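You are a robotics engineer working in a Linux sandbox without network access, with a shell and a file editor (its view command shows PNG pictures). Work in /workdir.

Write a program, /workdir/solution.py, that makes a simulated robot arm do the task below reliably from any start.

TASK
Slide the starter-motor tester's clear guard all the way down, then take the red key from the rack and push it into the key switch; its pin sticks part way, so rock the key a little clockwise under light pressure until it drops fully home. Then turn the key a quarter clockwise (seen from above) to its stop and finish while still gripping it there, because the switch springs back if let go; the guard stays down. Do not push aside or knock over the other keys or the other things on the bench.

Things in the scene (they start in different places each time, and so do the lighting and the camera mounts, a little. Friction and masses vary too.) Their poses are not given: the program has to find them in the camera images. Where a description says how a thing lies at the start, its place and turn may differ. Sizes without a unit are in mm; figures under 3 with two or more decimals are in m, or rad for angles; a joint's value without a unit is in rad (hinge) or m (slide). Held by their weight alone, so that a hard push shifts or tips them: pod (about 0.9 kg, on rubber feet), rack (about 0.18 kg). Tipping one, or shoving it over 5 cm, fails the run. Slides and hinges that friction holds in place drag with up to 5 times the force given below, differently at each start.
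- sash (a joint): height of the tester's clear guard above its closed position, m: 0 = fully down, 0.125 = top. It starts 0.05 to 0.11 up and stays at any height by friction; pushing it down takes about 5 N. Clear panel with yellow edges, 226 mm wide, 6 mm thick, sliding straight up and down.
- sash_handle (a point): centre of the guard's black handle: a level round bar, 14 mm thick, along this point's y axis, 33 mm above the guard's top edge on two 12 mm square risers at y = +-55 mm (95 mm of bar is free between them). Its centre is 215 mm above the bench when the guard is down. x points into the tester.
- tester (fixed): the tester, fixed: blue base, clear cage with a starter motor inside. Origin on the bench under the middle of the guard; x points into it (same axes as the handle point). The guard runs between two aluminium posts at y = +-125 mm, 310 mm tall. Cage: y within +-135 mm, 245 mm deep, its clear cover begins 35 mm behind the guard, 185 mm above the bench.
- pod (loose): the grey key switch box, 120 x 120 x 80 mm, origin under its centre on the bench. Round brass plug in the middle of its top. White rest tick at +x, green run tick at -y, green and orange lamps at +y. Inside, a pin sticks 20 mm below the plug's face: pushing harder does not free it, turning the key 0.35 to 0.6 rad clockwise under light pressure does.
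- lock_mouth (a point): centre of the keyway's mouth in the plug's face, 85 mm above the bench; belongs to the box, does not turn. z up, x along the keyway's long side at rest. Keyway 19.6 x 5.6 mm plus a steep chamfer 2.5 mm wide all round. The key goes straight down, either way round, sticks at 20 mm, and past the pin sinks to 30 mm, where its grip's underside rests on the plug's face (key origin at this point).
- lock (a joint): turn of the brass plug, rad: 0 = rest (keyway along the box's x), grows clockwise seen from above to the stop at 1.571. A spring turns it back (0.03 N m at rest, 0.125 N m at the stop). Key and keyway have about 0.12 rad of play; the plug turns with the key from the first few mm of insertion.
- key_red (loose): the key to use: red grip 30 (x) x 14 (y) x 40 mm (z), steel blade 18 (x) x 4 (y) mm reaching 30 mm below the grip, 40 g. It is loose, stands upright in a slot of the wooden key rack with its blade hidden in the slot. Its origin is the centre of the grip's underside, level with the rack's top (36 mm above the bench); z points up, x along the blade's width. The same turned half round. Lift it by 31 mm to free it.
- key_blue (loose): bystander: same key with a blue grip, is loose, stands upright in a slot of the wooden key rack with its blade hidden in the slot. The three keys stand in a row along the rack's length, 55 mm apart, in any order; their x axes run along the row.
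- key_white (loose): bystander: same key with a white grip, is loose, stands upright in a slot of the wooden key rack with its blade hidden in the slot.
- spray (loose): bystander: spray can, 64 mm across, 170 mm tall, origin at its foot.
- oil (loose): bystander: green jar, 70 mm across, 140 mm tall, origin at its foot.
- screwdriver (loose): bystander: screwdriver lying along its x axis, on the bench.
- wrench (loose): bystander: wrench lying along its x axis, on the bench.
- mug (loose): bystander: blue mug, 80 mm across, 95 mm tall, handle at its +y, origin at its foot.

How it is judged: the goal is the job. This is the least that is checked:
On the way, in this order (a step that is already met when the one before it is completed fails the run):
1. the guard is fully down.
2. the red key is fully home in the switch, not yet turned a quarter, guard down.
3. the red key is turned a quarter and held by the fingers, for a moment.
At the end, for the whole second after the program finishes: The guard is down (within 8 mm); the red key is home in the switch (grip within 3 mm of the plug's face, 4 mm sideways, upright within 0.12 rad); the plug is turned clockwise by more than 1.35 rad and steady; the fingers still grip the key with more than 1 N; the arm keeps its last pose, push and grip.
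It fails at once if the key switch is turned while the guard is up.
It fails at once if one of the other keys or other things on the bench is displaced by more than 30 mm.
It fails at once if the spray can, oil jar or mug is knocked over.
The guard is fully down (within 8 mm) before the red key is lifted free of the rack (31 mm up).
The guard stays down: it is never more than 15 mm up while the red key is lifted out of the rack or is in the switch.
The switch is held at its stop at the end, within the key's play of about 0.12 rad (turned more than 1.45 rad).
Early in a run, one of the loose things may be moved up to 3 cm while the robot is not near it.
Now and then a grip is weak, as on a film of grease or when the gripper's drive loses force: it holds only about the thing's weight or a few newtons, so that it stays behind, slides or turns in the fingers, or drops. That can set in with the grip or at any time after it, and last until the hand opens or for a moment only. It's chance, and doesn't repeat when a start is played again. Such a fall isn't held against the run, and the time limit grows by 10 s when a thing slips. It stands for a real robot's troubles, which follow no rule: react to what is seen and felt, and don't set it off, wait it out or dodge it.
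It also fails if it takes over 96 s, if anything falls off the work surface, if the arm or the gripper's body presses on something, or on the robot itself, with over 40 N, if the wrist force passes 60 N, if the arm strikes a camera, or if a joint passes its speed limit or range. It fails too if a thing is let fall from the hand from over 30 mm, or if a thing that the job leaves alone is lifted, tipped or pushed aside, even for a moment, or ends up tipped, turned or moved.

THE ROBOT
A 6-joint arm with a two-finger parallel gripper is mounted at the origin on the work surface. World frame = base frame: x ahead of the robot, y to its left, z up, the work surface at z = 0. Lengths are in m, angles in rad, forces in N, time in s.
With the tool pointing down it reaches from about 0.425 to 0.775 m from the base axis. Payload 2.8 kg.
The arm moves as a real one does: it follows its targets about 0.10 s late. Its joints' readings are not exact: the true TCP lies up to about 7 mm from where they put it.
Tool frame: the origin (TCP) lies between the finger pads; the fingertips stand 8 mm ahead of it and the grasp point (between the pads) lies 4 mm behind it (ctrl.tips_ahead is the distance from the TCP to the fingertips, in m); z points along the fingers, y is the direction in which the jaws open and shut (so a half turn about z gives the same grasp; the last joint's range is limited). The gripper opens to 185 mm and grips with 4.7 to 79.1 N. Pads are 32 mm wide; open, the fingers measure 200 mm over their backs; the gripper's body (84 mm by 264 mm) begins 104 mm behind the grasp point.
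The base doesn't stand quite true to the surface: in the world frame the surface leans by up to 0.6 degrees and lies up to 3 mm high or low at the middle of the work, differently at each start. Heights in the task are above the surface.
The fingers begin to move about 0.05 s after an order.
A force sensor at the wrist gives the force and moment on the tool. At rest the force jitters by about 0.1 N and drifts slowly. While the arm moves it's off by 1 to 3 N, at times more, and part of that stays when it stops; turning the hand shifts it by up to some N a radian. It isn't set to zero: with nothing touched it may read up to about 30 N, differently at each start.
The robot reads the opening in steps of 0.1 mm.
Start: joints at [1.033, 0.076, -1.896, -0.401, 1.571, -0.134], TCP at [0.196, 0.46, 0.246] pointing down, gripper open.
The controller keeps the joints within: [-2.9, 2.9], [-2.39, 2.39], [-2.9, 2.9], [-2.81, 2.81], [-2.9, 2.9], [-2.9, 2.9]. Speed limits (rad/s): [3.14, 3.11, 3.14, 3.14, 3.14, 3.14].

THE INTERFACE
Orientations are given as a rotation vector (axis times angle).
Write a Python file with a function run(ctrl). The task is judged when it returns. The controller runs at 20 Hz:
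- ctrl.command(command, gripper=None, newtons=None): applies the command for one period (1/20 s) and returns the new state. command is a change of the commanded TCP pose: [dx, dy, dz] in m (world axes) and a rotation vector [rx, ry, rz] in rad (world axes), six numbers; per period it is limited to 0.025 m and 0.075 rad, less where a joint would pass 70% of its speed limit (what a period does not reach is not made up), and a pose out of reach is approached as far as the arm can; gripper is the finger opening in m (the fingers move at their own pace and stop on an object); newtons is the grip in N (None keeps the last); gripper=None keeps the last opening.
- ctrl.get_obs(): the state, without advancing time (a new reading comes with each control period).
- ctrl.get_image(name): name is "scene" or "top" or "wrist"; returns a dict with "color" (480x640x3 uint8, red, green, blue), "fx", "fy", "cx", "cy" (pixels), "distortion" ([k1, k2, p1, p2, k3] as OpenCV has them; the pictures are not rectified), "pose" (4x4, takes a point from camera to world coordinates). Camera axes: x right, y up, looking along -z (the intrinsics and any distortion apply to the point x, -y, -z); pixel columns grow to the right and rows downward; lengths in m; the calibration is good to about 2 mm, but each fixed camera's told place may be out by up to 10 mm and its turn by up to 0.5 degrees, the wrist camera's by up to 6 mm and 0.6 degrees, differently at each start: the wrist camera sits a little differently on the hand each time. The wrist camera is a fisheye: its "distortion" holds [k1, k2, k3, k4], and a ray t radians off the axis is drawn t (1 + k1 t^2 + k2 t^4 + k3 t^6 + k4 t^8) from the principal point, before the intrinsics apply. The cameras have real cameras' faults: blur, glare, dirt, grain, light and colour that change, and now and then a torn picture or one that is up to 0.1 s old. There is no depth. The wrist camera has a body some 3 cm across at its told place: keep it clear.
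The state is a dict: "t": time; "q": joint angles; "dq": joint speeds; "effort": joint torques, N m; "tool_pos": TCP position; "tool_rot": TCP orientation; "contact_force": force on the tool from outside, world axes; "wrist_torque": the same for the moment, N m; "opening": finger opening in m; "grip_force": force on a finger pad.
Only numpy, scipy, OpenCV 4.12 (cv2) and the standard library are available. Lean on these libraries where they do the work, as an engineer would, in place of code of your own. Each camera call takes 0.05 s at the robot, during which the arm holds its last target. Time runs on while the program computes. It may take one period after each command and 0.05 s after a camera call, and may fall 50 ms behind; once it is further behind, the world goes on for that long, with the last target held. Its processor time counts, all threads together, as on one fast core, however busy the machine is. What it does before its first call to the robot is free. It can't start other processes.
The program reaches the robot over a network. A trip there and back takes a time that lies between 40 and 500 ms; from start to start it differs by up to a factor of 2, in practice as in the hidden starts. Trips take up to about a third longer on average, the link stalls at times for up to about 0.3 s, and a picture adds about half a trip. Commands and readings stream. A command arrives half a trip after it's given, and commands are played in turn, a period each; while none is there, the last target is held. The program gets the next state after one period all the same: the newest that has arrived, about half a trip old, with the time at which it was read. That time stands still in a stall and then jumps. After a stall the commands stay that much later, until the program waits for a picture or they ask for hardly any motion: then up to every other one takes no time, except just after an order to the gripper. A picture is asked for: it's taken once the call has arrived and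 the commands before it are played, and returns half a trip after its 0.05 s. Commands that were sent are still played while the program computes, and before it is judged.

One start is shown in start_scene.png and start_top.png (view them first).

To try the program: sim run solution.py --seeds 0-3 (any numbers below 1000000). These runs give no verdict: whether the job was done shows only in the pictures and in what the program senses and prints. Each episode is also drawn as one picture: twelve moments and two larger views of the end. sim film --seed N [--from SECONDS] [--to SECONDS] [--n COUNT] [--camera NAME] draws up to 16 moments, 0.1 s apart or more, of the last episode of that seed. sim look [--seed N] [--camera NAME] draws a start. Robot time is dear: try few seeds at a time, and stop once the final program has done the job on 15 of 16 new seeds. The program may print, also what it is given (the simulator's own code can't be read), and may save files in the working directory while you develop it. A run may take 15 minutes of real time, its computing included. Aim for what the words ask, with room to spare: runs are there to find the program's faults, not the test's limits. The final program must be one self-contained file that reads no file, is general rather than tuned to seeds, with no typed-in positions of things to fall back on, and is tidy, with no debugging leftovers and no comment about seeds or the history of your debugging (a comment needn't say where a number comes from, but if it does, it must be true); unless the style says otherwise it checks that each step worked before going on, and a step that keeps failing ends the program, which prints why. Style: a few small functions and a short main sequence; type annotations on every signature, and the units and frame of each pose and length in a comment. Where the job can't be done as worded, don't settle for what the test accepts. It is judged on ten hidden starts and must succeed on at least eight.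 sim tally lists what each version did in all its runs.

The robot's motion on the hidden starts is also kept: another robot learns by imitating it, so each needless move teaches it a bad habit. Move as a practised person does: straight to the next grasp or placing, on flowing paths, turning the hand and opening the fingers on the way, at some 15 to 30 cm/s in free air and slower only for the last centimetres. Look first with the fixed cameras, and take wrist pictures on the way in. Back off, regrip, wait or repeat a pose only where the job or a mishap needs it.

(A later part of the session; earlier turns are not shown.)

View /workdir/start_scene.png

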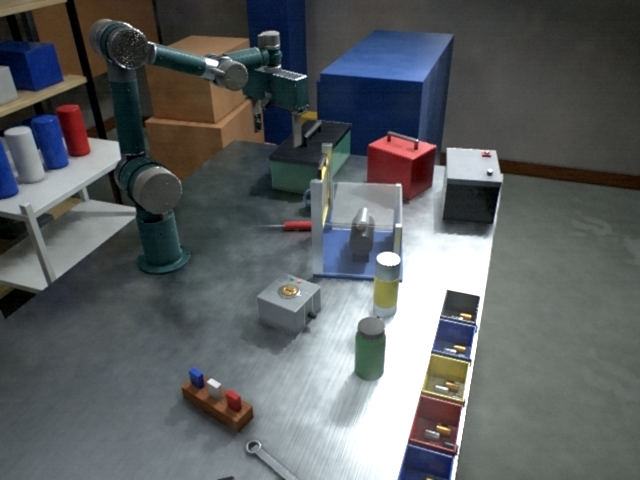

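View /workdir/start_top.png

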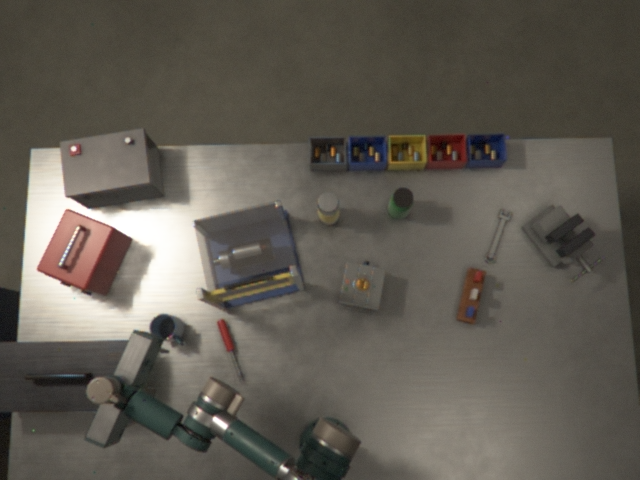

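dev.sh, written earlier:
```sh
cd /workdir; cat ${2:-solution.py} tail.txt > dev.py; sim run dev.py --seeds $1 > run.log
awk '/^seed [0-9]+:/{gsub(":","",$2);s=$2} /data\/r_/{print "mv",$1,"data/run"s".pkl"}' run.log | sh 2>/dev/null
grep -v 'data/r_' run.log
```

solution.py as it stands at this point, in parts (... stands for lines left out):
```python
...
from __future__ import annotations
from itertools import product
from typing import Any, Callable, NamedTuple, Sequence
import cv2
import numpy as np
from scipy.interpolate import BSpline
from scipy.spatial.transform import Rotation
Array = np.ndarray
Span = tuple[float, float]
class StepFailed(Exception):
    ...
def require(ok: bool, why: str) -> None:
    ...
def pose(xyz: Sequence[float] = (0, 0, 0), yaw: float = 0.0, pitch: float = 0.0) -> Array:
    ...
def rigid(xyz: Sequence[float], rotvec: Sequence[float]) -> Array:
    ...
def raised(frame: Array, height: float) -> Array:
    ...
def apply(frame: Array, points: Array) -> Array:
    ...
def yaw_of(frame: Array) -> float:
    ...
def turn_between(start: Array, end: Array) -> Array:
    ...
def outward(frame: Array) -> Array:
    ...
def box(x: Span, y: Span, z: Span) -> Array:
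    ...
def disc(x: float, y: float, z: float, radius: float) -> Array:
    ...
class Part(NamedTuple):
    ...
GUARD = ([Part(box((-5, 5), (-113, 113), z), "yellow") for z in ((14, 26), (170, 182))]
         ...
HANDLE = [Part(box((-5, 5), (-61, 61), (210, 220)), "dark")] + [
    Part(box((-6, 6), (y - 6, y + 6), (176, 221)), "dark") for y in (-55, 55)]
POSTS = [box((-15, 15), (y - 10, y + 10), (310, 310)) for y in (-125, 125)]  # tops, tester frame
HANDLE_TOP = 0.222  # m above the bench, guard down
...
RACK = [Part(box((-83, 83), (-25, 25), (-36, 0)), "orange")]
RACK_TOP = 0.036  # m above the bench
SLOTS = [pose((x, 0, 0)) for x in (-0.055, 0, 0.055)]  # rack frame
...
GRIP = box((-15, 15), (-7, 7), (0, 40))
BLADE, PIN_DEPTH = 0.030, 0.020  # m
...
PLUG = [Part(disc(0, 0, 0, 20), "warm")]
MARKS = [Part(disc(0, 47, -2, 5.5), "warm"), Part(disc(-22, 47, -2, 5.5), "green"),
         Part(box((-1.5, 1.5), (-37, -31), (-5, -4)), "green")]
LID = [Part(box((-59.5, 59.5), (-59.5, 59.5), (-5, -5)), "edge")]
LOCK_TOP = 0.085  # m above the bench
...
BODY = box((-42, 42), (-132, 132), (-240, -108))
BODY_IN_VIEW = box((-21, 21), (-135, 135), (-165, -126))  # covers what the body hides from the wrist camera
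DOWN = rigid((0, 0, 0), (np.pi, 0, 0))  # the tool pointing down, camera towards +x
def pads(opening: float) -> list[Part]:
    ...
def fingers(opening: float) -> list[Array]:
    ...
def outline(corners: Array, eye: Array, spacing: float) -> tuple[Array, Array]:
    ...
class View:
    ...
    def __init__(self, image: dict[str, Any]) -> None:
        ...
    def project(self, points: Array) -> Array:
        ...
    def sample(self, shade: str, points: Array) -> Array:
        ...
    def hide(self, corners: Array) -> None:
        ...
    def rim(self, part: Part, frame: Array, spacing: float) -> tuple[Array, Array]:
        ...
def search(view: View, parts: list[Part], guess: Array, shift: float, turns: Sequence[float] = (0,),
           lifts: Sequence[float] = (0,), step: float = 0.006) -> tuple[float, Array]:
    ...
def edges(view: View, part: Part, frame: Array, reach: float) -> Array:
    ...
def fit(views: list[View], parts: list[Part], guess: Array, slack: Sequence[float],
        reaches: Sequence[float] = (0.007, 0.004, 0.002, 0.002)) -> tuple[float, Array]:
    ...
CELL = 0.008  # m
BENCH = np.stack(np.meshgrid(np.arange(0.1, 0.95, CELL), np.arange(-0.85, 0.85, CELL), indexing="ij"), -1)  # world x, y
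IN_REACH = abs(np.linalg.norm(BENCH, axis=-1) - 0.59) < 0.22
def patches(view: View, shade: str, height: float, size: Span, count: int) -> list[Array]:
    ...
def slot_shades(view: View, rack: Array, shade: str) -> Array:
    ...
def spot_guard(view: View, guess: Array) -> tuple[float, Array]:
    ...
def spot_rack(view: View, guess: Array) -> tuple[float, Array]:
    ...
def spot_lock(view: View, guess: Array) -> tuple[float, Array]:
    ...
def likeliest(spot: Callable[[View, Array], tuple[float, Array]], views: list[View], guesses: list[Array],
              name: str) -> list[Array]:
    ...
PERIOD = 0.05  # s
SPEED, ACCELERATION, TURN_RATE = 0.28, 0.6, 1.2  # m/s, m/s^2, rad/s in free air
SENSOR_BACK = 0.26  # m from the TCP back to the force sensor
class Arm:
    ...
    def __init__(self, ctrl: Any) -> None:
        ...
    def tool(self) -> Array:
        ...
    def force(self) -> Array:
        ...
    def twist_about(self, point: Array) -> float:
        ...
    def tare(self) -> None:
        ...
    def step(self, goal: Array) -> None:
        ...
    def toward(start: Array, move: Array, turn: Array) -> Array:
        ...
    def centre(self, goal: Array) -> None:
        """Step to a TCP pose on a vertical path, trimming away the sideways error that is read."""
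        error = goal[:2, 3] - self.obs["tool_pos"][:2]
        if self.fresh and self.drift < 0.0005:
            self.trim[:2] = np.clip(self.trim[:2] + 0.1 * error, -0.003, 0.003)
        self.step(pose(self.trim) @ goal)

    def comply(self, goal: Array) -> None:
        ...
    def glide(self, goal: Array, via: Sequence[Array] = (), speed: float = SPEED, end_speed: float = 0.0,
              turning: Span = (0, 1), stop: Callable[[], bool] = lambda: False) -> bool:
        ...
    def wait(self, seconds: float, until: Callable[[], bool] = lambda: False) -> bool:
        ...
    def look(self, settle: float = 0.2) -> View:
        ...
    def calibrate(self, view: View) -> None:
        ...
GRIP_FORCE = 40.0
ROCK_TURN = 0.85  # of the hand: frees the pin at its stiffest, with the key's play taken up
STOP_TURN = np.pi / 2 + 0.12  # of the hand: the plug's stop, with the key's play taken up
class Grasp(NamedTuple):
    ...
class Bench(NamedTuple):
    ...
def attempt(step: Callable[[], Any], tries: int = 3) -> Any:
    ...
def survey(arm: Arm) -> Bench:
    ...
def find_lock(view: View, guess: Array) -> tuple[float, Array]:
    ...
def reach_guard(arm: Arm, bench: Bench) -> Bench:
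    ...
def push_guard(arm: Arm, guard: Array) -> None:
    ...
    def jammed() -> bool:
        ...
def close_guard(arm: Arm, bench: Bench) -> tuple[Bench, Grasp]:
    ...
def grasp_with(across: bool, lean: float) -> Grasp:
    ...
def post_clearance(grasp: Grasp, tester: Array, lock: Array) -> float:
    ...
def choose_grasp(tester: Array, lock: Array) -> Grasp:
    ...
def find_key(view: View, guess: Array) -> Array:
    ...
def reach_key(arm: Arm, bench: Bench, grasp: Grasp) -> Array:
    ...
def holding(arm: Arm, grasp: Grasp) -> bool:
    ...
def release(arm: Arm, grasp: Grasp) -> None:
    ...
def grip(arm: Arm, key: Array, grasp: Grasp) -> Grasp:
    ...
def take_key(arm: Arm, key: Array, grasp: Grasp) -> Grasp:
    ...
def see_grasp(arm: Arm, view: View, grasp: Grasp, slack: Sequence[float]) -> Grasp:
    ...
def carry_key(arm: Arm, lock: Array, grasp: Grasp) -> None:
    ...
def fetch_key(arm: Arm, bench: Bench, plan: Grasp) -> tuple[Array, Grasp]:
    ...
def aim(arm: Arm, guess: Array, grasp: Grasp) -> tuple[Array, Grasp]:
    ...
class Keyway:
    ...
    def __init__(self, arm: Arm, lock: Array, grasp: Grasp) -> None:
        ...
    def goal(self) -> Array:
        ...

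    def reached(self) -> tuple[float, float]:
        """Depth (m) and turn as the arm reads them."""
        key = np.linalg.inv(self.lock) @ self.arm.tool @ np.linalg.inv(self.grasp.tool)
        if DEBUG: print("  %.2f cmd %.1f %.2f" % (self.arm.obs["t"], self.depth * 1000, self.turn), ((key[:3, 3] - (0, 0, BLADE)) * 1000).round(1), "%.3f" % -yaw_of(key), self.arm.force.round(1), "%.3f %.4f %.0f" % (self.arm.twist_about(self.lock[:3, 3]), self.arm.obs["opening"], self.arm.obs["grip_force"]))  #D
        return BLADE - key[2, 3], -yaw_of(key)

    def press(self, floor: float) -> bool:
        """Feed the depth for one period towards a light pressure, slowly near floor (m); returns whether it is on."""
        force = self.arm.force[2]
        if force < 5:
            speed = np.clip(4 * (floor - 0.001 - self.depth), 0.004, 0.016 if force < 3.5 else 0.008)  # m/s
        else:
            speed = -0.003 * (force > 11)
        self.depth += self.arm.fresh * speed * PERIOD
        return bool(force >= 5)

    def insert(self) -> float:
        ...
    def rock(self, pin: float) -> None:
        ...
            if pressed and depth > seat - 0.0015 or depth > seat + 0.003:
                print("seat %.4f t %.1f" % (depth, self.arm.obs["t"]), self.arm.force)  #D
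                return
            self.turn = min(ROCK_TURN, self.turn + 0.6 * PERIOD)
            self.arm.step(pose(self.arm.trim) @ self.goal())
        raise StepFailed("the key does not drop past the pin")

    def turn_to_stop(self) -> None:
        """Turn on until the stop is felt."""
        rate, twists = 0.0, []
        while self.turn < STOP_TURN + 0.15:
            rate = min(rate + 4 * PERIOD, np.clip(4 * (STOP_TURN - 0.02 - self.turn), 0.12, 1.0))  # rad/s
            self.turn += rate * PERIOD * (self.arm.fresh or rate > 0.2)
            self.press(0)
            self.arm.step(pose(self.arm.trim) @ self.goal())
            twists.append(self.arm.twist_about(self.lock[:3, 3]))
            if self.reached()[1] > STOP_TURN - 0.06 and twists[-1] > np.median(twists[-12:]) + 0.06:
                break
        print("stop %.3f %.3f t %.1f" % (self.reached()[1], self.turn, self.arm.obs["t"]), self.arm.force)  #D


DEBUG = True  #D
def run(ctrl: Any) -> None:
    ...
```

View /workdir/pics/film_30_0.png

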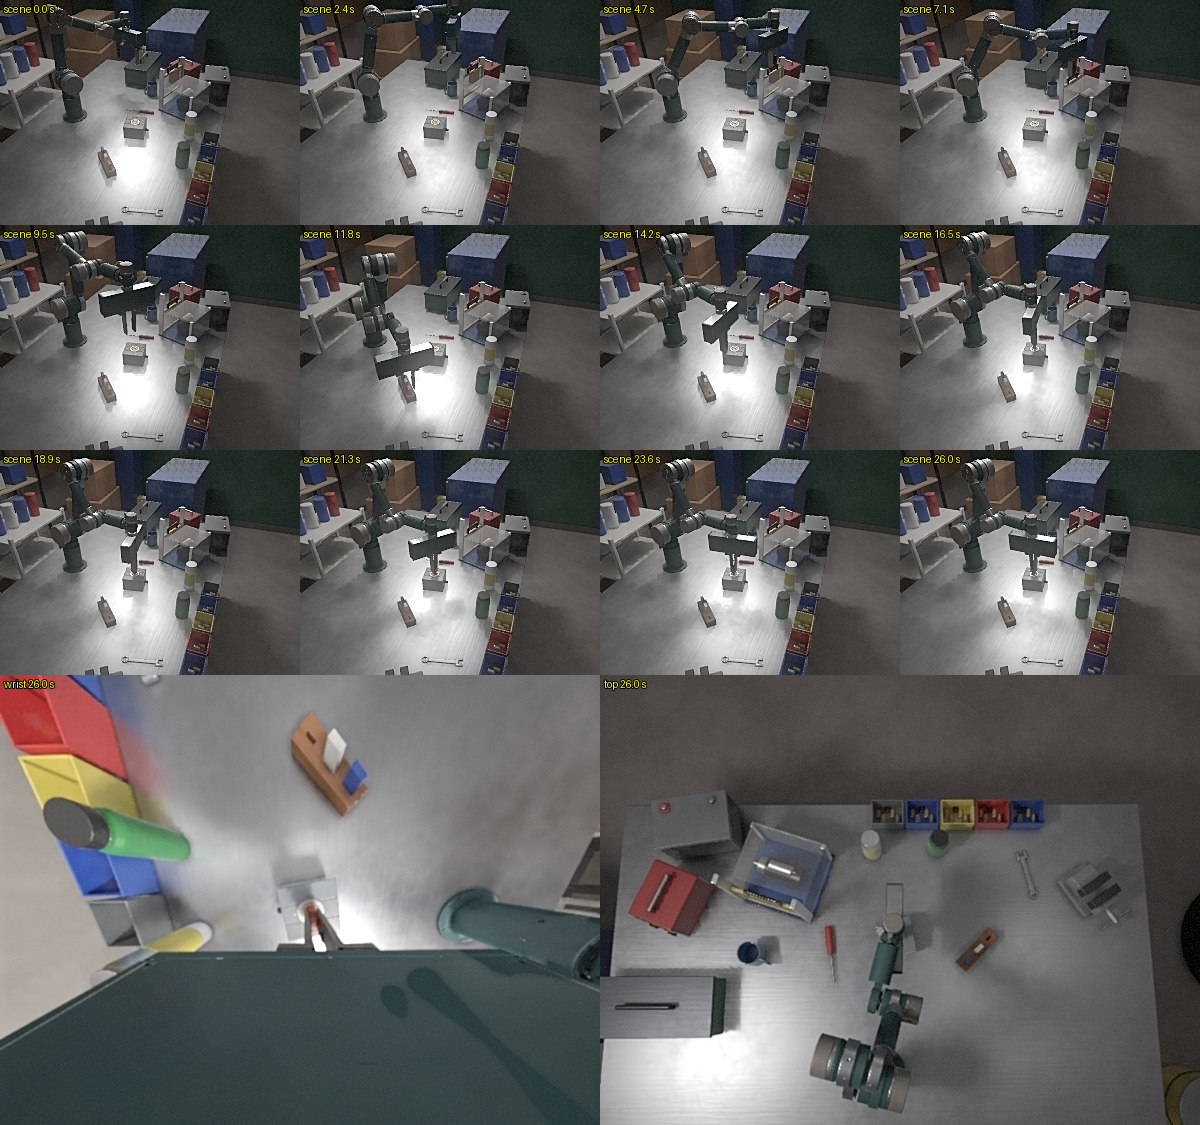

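```bash
cd /workdir; python3 - <<'E'
s=open('solution.py').read()
i=s.index("    def press(self");j=s.index("    def turn_to_stop")
s=s[:i]+'''    def press(self, floor: float, pressure: float) -> bool:
        """Feed the depth for one period towards this pressure, slowly near floor (m); returns whether it is on."""
        force = self.arm.force[2]
        if force < pressure:
            speed = np.clip(5 * (floor - self.depth), 0.003, 0.018 if force < 3.5 else 0.008)  # m/s
        else:
            speed = -0.003 * (force > pressure + 10)
        self.depth += self.arm.fresh * speed * PERIOD
        return bool(force >= pressure)

    def insert(self) -> float:
        """Feed the blade in until it rests on the pin; returns that depth (m)."""
        self.depth, self.turn = -0.012, 0.0
        self.arm.tare()
        self.arm.glide(self.goal(), [raised(self.goal(), 0.008)[:3, 3]], 0.12, 0.018)
        for _ in range(round(6 / PERIOD)):
            depth = self.reached()[0]
            deep = depth > PIN_DEPTH - 0.004
            if self.press(PIN_DEPTH, 3 if deep else 6) and deep or depth > PIN_DEPTH + 0.006:
                print("pin %.4f t %.1f" % (depth, self.arm.obs["t"]), self.arm.force, self.arm.trim)  #D
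                return depth
            (self.arm.centre if depth < 0 else self.arm.comply)(self.goal())
        raise StepFailed("the key does not go into the keyway")

    def rock(self, pin: float) -> None:
        """Turn a little under light pressure until the key has dropped from the pin (m deep) to its seat."""
        seat = pin + BLADE - PIN_DEPTH
        for _ in range(round(6 / PERIOD)):
            depth = self.reached()[0]
            pressed = self.press(seat if depth > pin + 0.001 else pin, 4.5)
            if pressed and depth > seat - 0.0015 or depth > seat + 0.003:
                print("seat %.4f turn %.2f t %.1f" % (depth, self.turn, self.arm.obs["t"]), self.arm.force)  #D
                return
            if pressed:
                self.turn = min(ROCK_TURN, self.turn + 0.6 * PERIOD)
            self.arm.step(pose(self.arm.trim) @ self.goal())
        raise StepFailed("the key does not drop past the pin")

'''+s[j:]
s=s.replace("self.press(0)","self.press(0, 3)").replace("0.1 * error, -0.003","0.1 * (error - np.clip(error, -0.0003, 0.0003)), -0.003")
open('solution.py','w').write(s)
E
sh dev.sh 1,2,3,6 > o.log; grep -v " cmd " o.log; awk '/pin 0/{p=1} /seat|giving/{p=0} p' o.log | awk 'NR%2==0' | cut -c1-110
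```

```text
seed 1: ran (26.16 s, 0.28 s of it while the program computed)
  peaks (forces smoothed over 0.04 s; joint_speed as a share of its limit): {'wrist_N': 39.04, 'joint_speed': 0.32}
  printed:
    survey 1.0 [0.551 0.352 0.09 ] 0.19634954084936185 [ 0.4373 -0.276   0.036 ] 1 [ 0.5783 -0.0399  0.085 ] -0.08290313946973131
    guard 0.70 [0.5554 0.3349 0.0705] 0.174
    lock 0.99 [ 0.5823 -0.0582  0.085 ] -0.075 dz 0.0000
    clear [0.12  0.12  0.125 0.117 0.128 0.117 0.133 0.117 0.137 0.117 0.143 0.117]
    guard stop -0.0055 drag 9.1 t 7.2 [-8.4382 -1.5836 16.022 ]
    key 1.00 [ 0.4397 -0.2945  0.0328] -0.193 [-0.0528  0.6899 -0.6119] [0.0001 0.0004 0.    ]
    grip t 12.6 [ 0.0003 -0.0001 -0.0009]
    held 0.56 [ 0. -0. -0.] 0.000
    held 0.56 [ 0.     -0.      0.0002] 0.000
    lock 1.00 [ 0.6078 -0.0696  0.0819] -0.073 dz 0.0000
    pin 0.0220 t 19.0 [-1.0152 -0.0862  3.0251] [-0.0004 -0.0007  0.    ]
    seat 0.0319 turn 0.51 t 21.3 [-2.6084  6.1758  5.0002]
    held 1.00 [-0.     -0.      0.0005] 0.000
    stop 1.713 1.745 t 24.0 [ 2.5621 14.6017 11.0127]
seed 2: ran (25.36 s, 0.21 s of it while the program computed)
  peaks (forces smoothed over 0.04 s; joint_speed as a share of its limit): {'wrist_N': 42.68, 'joint_speed': 0.32}
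  printed:
    survey 0.9824561403508771 [0.548 0.226 0.08 ] -0.5890486225480861 [ 0.6068 -0.2347  0.036 ] 1 [ 0.4504 -0.1281  0.085 ] -0.34906585039886584
    guard 0.84 [0.5237 0.2186 0.1068] -0.531
    lock 1.00 [ 0.4474 -0.122   0.086 ] -0.366 dz 0.0010
    clear [0.079 0.08  0.087 0.069 0.096 0.069 0.107 0.069 0.119 0.069 0.132 0.069]
    guard stop -0.0033 drag 8.6 t 7.7 [-7.0185 -1.0961 15.5559]
    key 0.91 [ 0.589  -0.238   0.0308] -0.157 [-0.0038  0.5482 -0.5532] [ 0.0001 -0.0003  0.    ]
    grip t 12.5 [ 0.0004 -0.0002 -0.0009]
    held 0.69 [ 0.0004 -0.      0.    ] 0.000
    held 0.69 [0.0003 0.     0.0003] 0.000
    lock 1.00 [ 0.4496 -0.121   0.081 ] -0.354 dz 0.0011
    pin 0.0198 t 18.0 [-0.7022  0.0103  3.0592] [-0.0008 -0.0004  0.    ]
    seat 0.0297 turn 0.54 t 20.4 [-1.8272  3.9622  6.0678]
    held 0.61 [-0.      0.     -0.0004] -0.000
    stop 1.725 1.754 t 23.2 [3.9582 3.3725 9.7566]
seed 3: ran (25.44 s, 0.29 s of it while the program computed)
  peaks (forces smoothed over 0.04 s; joint_speed as a share of its limit): {'wrist_N': 38.85, 'joint_speed': 0.32}
  printed:
    survey 1.0 [0.547 0.254 0.06 ] 0.11999999999999975 [ 0.4821 -0.2825  0.036 ] 0 [ 0.5317 -0.0438  0.085 ] -0.3010692959690217
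    guard 0.85 [0.5372 0.2585 0.074 ] 0.073
    lock 1.00 [ 0.5459 -0.0432  0.0815] -0.275 dz -0.0035
    clear [0.029 0.028 0.036 0.016 0.045 0.016 0.057 0.016 0.072 0.016 0.086 0.016]
    guard stop -0.0063 drag 8.8 t 7.5 [-5.4768 -2.1887 14.0103]
    key 0.93 [ 0.4768 -0.2713  0.0308] -0.091 [ 0.6418 -0.1321 -0.6102] [-0.0546 -0.001   0.    ]
    grip t 12.8 [ 0.0005 -0.0005 -0.001 ]
    held 0.74 [-0.0003  0.      0.    ] 0.000
    held 0.74 [-0.0003  0.     -0.    ] 0.000
    lock 1.00 [ 0.5482 -0.044   0.0797] -0.269 dz -0.0001
    pin 0.0182 t 18.0 [-0.5832  0.2882  3.5394] [-0.0007 -0.0007  0.    ]
    seat 0.0280 turn 0.54 t 20.4 [-0.5284  2.5608  4.7209]
    held 0.69 [-0.      0.      0.0024] 0.000
    stop 1.717 1.754 t 23.2 [-4.8746  3.5084 12.9471]
seed 6: ran (27.22 s, 0.23 s of it while the program computed)
  peaks (forces smoothed over 0.04 s; joint_speed as a share of its limit): {'wrist_N': 40.02, 'joint_speed': 0.31}
  printed:
    survey 0.955161266389963 [0.51  0.291 0.07 ] -0.12000000000000023 [ 0.6013 -0.2529  0.036 ] 0 [0.5166 0.0423 0.085 ] -0.16144295580947546
    guard 0.63 [0.5073 0.2858 0.0839] -0.097
    lock 1.00 [0.514  0.0475 0.0861] -0.141 dz 0.0011
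    clear [-0.023 -0.029  0.001 -0.034  0.017 -0.039  0.034 -0.029  0.051 -0.02   0.068 -0.005]
    guard stop -0.0014 drag 8.9 t 7.0 [-9.5693  1.0064 16.9887]
    key 0.84 [ 0.5936 -0.2479  0.0326] 0.169 [ 0.32   -0.0623 -0.5207] [-0.0547 -0.0002  0.    ]
    grip t 12.4 [-0.0002  0.0003 -0.0008]
    held 0.86 [-0.0006  0.     -0.    ] 0.000
    held 0.86 [-0.0005 -0.     -0.0001] 0.000
    lock 0.98 [0.5406 0.0443 0.0876] -0.143 dz 0.0061
    pin 0.0246 t 20.4 [-0.7377  0.2636  3.3279] [-0.0016 -0.0004  0.    ]
    seat 0.0346 turn 0.45 t 22.7 [-6.2521 -1.2814  5.2825]
    held 0.19 [0.     0.     0.0005] 0.000
    stop 1.631 1.677 t 25.0 [-1.9672 -3.5198  0.3825]
seed 1 drawn, picture: /workdir/pics/film_34_1.png
seed 2 drawn, picture: /workdir/pics/film_34_2.png
seed 3 drawn, picture: /workdir/pics/film_34_3.png
seed 6 drawn, picture: /workdir/pics/film_34_6.png
4 run
      19.00 cmd 23.9 0.00 [  0.1  -0.4 -22. ] 0.000 [-1.  -0.1  3. ] -0.016 0.0138 40
      19.07 cmd 24.2 0.00 [  0.2  -0.4 -22.1] 0.000 [-2.4 -0.   5.2] -0.020 0.0138 40
      19.19 cmd 24.2 0.06 [  0.3  -0.4 -22.2] 0.000 [-4.6  0.5  8.5] -0.025 0.0138 40
      19.30 cmd 24.2 0.12 [  0.3  -0.5 -22.3] 0.000 [-6.5  0.8 10.8] -0.026 0.0138 40
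      19.38 cmd 24.2 0.18 [  0.4  -0.4 -22.4] 0.016 [-6.2  1.8 10.8] 0.020 0.0138 40
      19.50 cmd 24.2 0.24 [  0.4  -0.4 -22.4] 0.079 [-6.5  2.1 10.4] 0.016 0.0138 40
      19.60 cmd 24.2 0.30 [  0.4  -0.3 -22.4] 0.138 [-6.4  3.7 10.3] 0.076 0.0138 40
      19.69 cmd 24.2 0.36 [  0.4  -0.3 -22.5] 0.193 [-6.7  3.6  9.7] 0.054 0.0138 40
      19.80 cmd 24.2 0.42 [  0.3  -0.3 -22.5] 0.258 [-5.2  3.8  8.4] 0.073 0.0138 40
      19.88 cmd 24.2 0.48 [  0.3  -0.3 -22.7] 0.303 [-4.9  4.2  6.9] 0.085 0.0138 40
      19.98 cmd 24.4 0.51 [  0.2  -0.2 -23. ] 0.368 [-3.3  4.2  2.5] 0.067 0.0138 40
      20.08 cmd 25.4 0.51 [  0.1  -0.2 -23.3] 0.428 [-1.9  4.5  2.3] 0.077 0.0138 40
      20.19 cmd 27.2 0.51 [  0.1  -0.1 -23.3] 0.488 [-1.4  5.   2.4] 0.079 0.0138 40
      20.29 cmd 29.0 0.51 [  0.2  -0.1 -23.4] 0.504 [-2.4  5.1  2.1] 0.087 0.0138 40
      20.39 cmd 30.3 0.51 [  0.1  -0.1 -24.9] 0.508 [-1.3  5.1  1.9] 0.106 0.0138 40
      20.48 cmd 31.1 0.51 [  0.   -0.1 -26.8] 0.509 [-0.7  5.   1.5] 0.090 0.0138 40
      20.59 cmd 31.5 0.51 [ -0.1  -0.1 -28.8] 0.509 [-0.4  5.   1.9] 0.099 0.0138 40
      20.68 cmd 31.8 0.51 [ -0.1  -0.1 -29.9] 0.510 [-0.6  5.2  2. ] 0.105 0.0138 40
      20.80 cmd 32.1 0.51 [ -0.1  -0.1 -30.5] 0.510 [-0.8  5.3  2. ] 0.087 0.0138 40
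      20.90 cmd 32.4 0.51 [ -0.1  -0.1 -30.8] 0.510 [-0.8  5.2  1.7] 0.099 0.0138 40
      20.99 cmd 32.7 0.51 [ -0.1  -0.1 -31. ] 0.510 [-0.6  5.4  1.8] 0.097 0.0138 40
      21.10 cmd 33.0 0.51 [ -0.1  -0.1 -31.3] 0.510 [-0.6  5.2  1.8] 0.086 0.0138 40
      21.18 cmd 33.3 0.51 [ -0.1  -0.1 -31.6] 0.510 [-0.4  5.2  1.6] 0.106 0.0138 40
      21.30 cmd 33.6 0.51 [ -0.   -0.1 -31.9] 0.510 [-1.9  6.   4.1] 0.096 0.0138 40
    pin 0.0198 t 18.0 [-0.7022  0.0103  3.0592] [-0.0008 -0.0004  0.    ]
      18.07 cmd 22.0 0.00 [ -0.   -0.3 -19.9] 0.000 [-1.8  0.4  5.6] -0.003 0.0138 40
      18.17 cmd 22.0 0.06 [  0.1  -0.3 -20. ] 0.000 [-3.8  1.3  9.3] -0.005 0.0138 40
      18.26 cmd 22.0 0.12 [  0.2  -0.3 -20.1] 0.000 [-5.7  2.2 12.5] 0.004 0.0138 40
      18.36 cmd 22.0 0.18 [  0.2  -0.3 -20.2] 0.013 [-6.5  3.2 13.9] 0.042 0.0138 40
      18.47 cmd 22.0 0.24 [  0.2  -0.2 -20.3] 0.069 [-5.9  3.4 12.7] 0.031 0.0138 40
      18.57 cmd 22.0 0.30 [  0.2  -0.3 -20.3] 0.128 [-6.   3.  11.5] 0.088 0.0138 40
      18.67 cmd 22.0 0.36 [  0.1  -0.3 -20.4] 0.188 [-5.3  2.1 11.1] 0.095 0.0138 40
      18.74 cmd 22.0 0.42 [  0.1  -0.2 -20.4] 0.233 [-5.1  3.4  9.9] 0.088 0.0138 40
      18.87 cmd 22.0 0.48 [  0.1  -0.2 -20.6] 0.308 [-3.5  2.5  5.9] 0.097 0.0138 40
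      18.95 cmd 22.0 0.54 [ -0.1  -0.2 -20.8] 0.358 [-1.6  2.4  1.8] 0.098 0.0138 40
      18.97 cmd 23.8 0.54 [ -0.1  -0.2 -20.9] 0.368 [-1.1  2.4  1.5] 0.088 0.0138 40
      19.15 cmd 23.8 0.54 [ -0.2  -0.2 -21. ] 0.478 [0.1 2.8 1.7] 0.093 0.0138 40
      19.27 cmd 25.6 0.54 [ -0.2  -0.2 -21. ] 0.507 [-0.   2.6  1.6] 0.130 0.0138 40
      19.36 cmd 27.3 0.54 [ -0.2  -0.2 -21.3] 0.532 [0.1 3.  1.5] 0.117 0.0138 40
      19.47 cmd 28.4 0.54 [ -0.3  -0.1 -22.8] 0.538 [1.6 3.4 1.2] 0.117 0.0138 40
      19.57 cmd 29.0 0.54 [ -0.2  -0.1 -24.1] 0.539 [0.7 3.3 1.4] 0.118 0.0138 40
      19.67 cmd 29.4 0.54 [ -0.3  -0.2 -26. ] 0.540 [1.5 3.2 1.2] 0.131 0.0138 40
      19.76 cmd 29.7 0.54 [ -0.6  -0.5 -27.5] 0.540 [1.6 2.8 1.1] 0.108 0.0138 40
      19.86 cmd 30.0 0.54 [ -0.6  -0.5 -28.2] 0.540 [1.  2.9 0.9] 0.107 0.0138 40
      19.96 cmd 30.3 0.54 [ -0.6  -0.5 -28.6] 0.540 [1.1 3.2 0.9] 0.121 0.0138 40
      20.04 cmd 30.6 0.54 [ -0.5  -0.5 -28.7] 0.540 [0.8 2.9 0.9] 0.106 0.0138 40
      20.17 cmd 30.9 0.54 [ -0.5  -0.5 -29.1] 0.540 [0.7 3.  1. ] 0.119 0.0138 40
      20.23 cmd 31.2 0.54 [ -0.5  -0.5 -29.3] 0.540 [0.9 3.2 0.9] 0.122 0.0138 40
      20.35 cmd 31.5 0.54 [ -0.4  -0.5 -29.6] 0.540 [0.8 2.9 1.1] 0.123 0.0138 40
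      20.45 cmd 31.8 0.54 [ -0.3  -0.5 -29.7] 0.540 [-1.8  4.   6.1] 0.119 0.0138 40
      18.03 cmd 20.3 0.00 [  0.2  -0.6 -18.2] 0.000 [-0.6  0.3  3.5] -0.011 0.0138 40
      18.12 cmd 20.5 0.03 [  0.3  -0.6 -18.2] 0.000 [-1.1  0.4  5.4] -0.007 0.0138 40
      18.22 cmd 20.5 0.09 [  0.5  -0.5 -18.3] 0.000 [-1.   0.2  7. ] -0.014 0.0138 40
      18.33 cmd 20.5 0.15 [  0.7  -0.5 -18.4] 0.000 [-2.1  0.6  9.1] -0.017 0.0138 40
      18.42 cmd 20.5 0.21 [  0.7  -0.5 -18.4] 0.013 [-3.   1.2  9.4] 0.013 0.0138 40
      18.48 cmd 20.5 0.27 [  0.7  -0.5 -18.4] 0.046 [-2.8  1.9  9.4] 0.033 0.0138 40
      18.64 cmd 20.5 0.33 [  0.7  -0.5 -18.5] 0.138 [-2.9 -0.2  8.5] 0.067 0.0138 40
      18.74 cmd 20.5 0.39 [  0.7  -0.4 -18.5] 0.198 [-3.1 -0.7  7.7] 0.061 0.0138 40
      18.80 cmd 20.5 0.45 [  0.6  -0.4 -18.6] 0.233 [-2.6 -1.   7.4] 0.066 0.0138 40
      18.93 cmd 20.5 0.51 [  0.6  -0.4 -18.6] 0.313 [-1.8 -0.6  5.4] 0.073 0.0138 40
      19.04 cmd 20.6 0.54 [  0.5  -0.4 -18.9] 0.378 [-0.1 -0.5  2.1] 0.069 0.0138 40
      19.14 cmd 20.9 0.54 [  0.3  -0.4 -19.2] 0.438 [ 0.  -0.5  1.5] 0.072 0.0138 40
      19.24 cmd 22.7 0.54 [  0.3  -0.3 -19.2] 0.498 [-0.5 -0.6  2.5] 0.103 0.0138 40
      19.34 cmd 24.5 0.54 [  0.3  -0.3 -19.2] 0.530 [-0.5 -0.6  2.5] 0.078 0.0138 40
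      19.40 cmd 26.1 0.54 [  0.3  -0.3 -19.4] 0.535 [ 0.1 -0.8  2.2] 0.088 0.0138 40
      19.54 cmd 27.0 0.54 [ -0.1  -0.3 -21.5] 0.538 [1.3 1.3 1.9] 0.085 0.0138 40
      19.60 cmd 27.5 0.54 [ -0.2  -0.2 -22.7] 0.539 [1.1 1.4 1.8] 0.084 0.0138 40
      19.73 cmd 27.8 0.54 [ -0.3  -0.2 -25.2] 0.539 [1.7 2.4 2. ] 0.115 0.0138 40
      19.79 cmd 28.1 0.54 [ -0.4  -0.2 -25.9] 0.539 [1.9 2.2 1.8] 0.088 0.0138 40
      19.92 cmd 28.4 0.54 [ -0.3  -0.1 -26.7] 0.540 [1.6 2.7 2.1] 0.106 0.0138 40
      20.02 cmd 28.7 0.54 [ -0.3  -0.2 -27. ] 0.540 [1.4 2.8 2.2] 0.105 0.0138 40
      20.12 cmd 29.0 0.54 [ -0.3  -0.2 -27.2] 0.540 [1.4 2.4 1.9] 0.094 0.0138 40
      20.21 cmd 29.3 0.54 [ -0.3  -0.2 -27.4] 0.540 [1.2 2.3 2.1] 0.096 0.0138 40
      20.32 cmd 29.6 0.54 [ -0.3  -0.2 -27.8] 0.540 [1.1 2.3 1.9] 0.096 0.0138 40
      20.43 cmd 29.9 0.54 [ -0.2  -0.2 -28. ] 0.540 [-0.5  2.6  4.7] 0.088 0.0138 40
      20.35 cmd 26.5 0.00 [ -1.   -0.1 -24.6] -0.000 [-0.7  0.3  3.3] -0.010 0.0138 40
      20.48 cmd 26.8 0.00 [ -0.9  -0.1 -24.7] -0.000 [-1.3  0.3  5.6] -0.014 0.0138 40
      20.52 cmd 26.8 0.06 [ -0.9  -0.1 -24.8] -0.000 [-1.6  0.3  6.3] -0.001 0.0138 40
      20.67 cmd 26.8 0.12 [ -0.9  -0.1 -24.9] -0.000 [-2.9  0.1  9.3] -0.032 0.0138 40
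      20.77 cmd 26.8 0.18 [ -0.8  -0.1 -25. ] -0.000 [-3.9  0.3 11.2] -0.012 0.0138 40
      20.88 cmd 26.6 0.24 [ -0.6   0.1 -25.4] 0.032 [-8.3  0.8 24.2] 0.011 0.0138 40
      20.98 cmd 26.3 0.30 [ -0.5   0.3 -25.9] 0.088 [-11.3   1.4  29.5] 0.037 0.0138 40
      21.07 cmd 26.0 0.36 [ -0.5   0.3 -26. ] 0.148 [-9.6  1.2 26.7] 0.012 0.0138 40
      21.16 cmd 25.7 0.42 [ -0.6   0.4 -26.3] 0.198 [-6.7  1.6 19.9] -0.030 0.0138 40
      21.25 cmd 26.0 0.45 [ -1.2   0.4 -27.5] 0.253 [1.4 2.2 4.3] -0.072 0.0138 40
      21.38 cmd 27.3 0.45 [ -1.6   0.6 -28.1] 0.328 [2.1 2.1 1.6] -0.027 0.0138 40
      21.47 cmd 29.1 0.45 [ -1.8   0.3 -28.1] 0.383 [1.8 1.2 0.2] 0.005 0.0138 40
      21.57 cmd 30.9 0.45 [ -2.2  -0.2 -28.1] 0.436 [1.4 0.4 1.1] -0.052 0.0138 40
      21.68 cmd 32.5 0.45 [ -2.2  -0.2 -28.2] 0.446 [-0.1  0.5  1.3] 0.016 0.0138 40
      21.77 cmd 33.4 0.45 [ -1.8  -0.3 -28.6] 0.448 [-1.1 -0.9  1.3] -0.026 0.0138 40
      21.86 cmd 34.0 0.45 [ -1.6  -0.4 -29. ] 0.449 [-2.2 -0.9  1.6] -0.024 0.0138 40
      21.95 cmd 34.3 0.45 [ -1.5  -0.4 -29.5] 0.449 [-3.9 -0.3  2. ] -0.031 0.0138 40
      22.07 cmd 34.6 0.45 [ -1.5  -0.4 -31. ] 0.449 [-4.7 -0.5  2. ] -0.073 0.0138 40
      22.18 cmd 34.9 0.45 [ -1.5  -0.4 -32.4] 0.450 [-4.5 -0.7  2.2] -0.056 0.0138 40
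      22.27 cmd 35.2 0.45 [ -1.5  -0.4 -33. ] 0.450 [-4.8 -1.1  2.2] -0.069 0.0138 40
      22.36 cmd 35.5 0.45 [ -1.5  -0.3 -33.5] 0.450 [-5.2 -1.1  2.2] -0.078 0.0138 40
      22.43 cmd 35.8 0.45 [ -1.4  -0.3 -33.8] 0.450 [-4.6 -1.3  2.1] -0.066 0.0138 40
      22.56 cmd 36.1 0.45 [ -1.3  -0.3 -34.1] 0.450 [-4.9 -1.3  2. ] -0.092 0.0138 40
      22.68 cmd 36.4 0.45 [ -1.3  -0.3 -34.5] 0.450 [-4.7 -1.1  2.2] -0.068 0.0138 40
```

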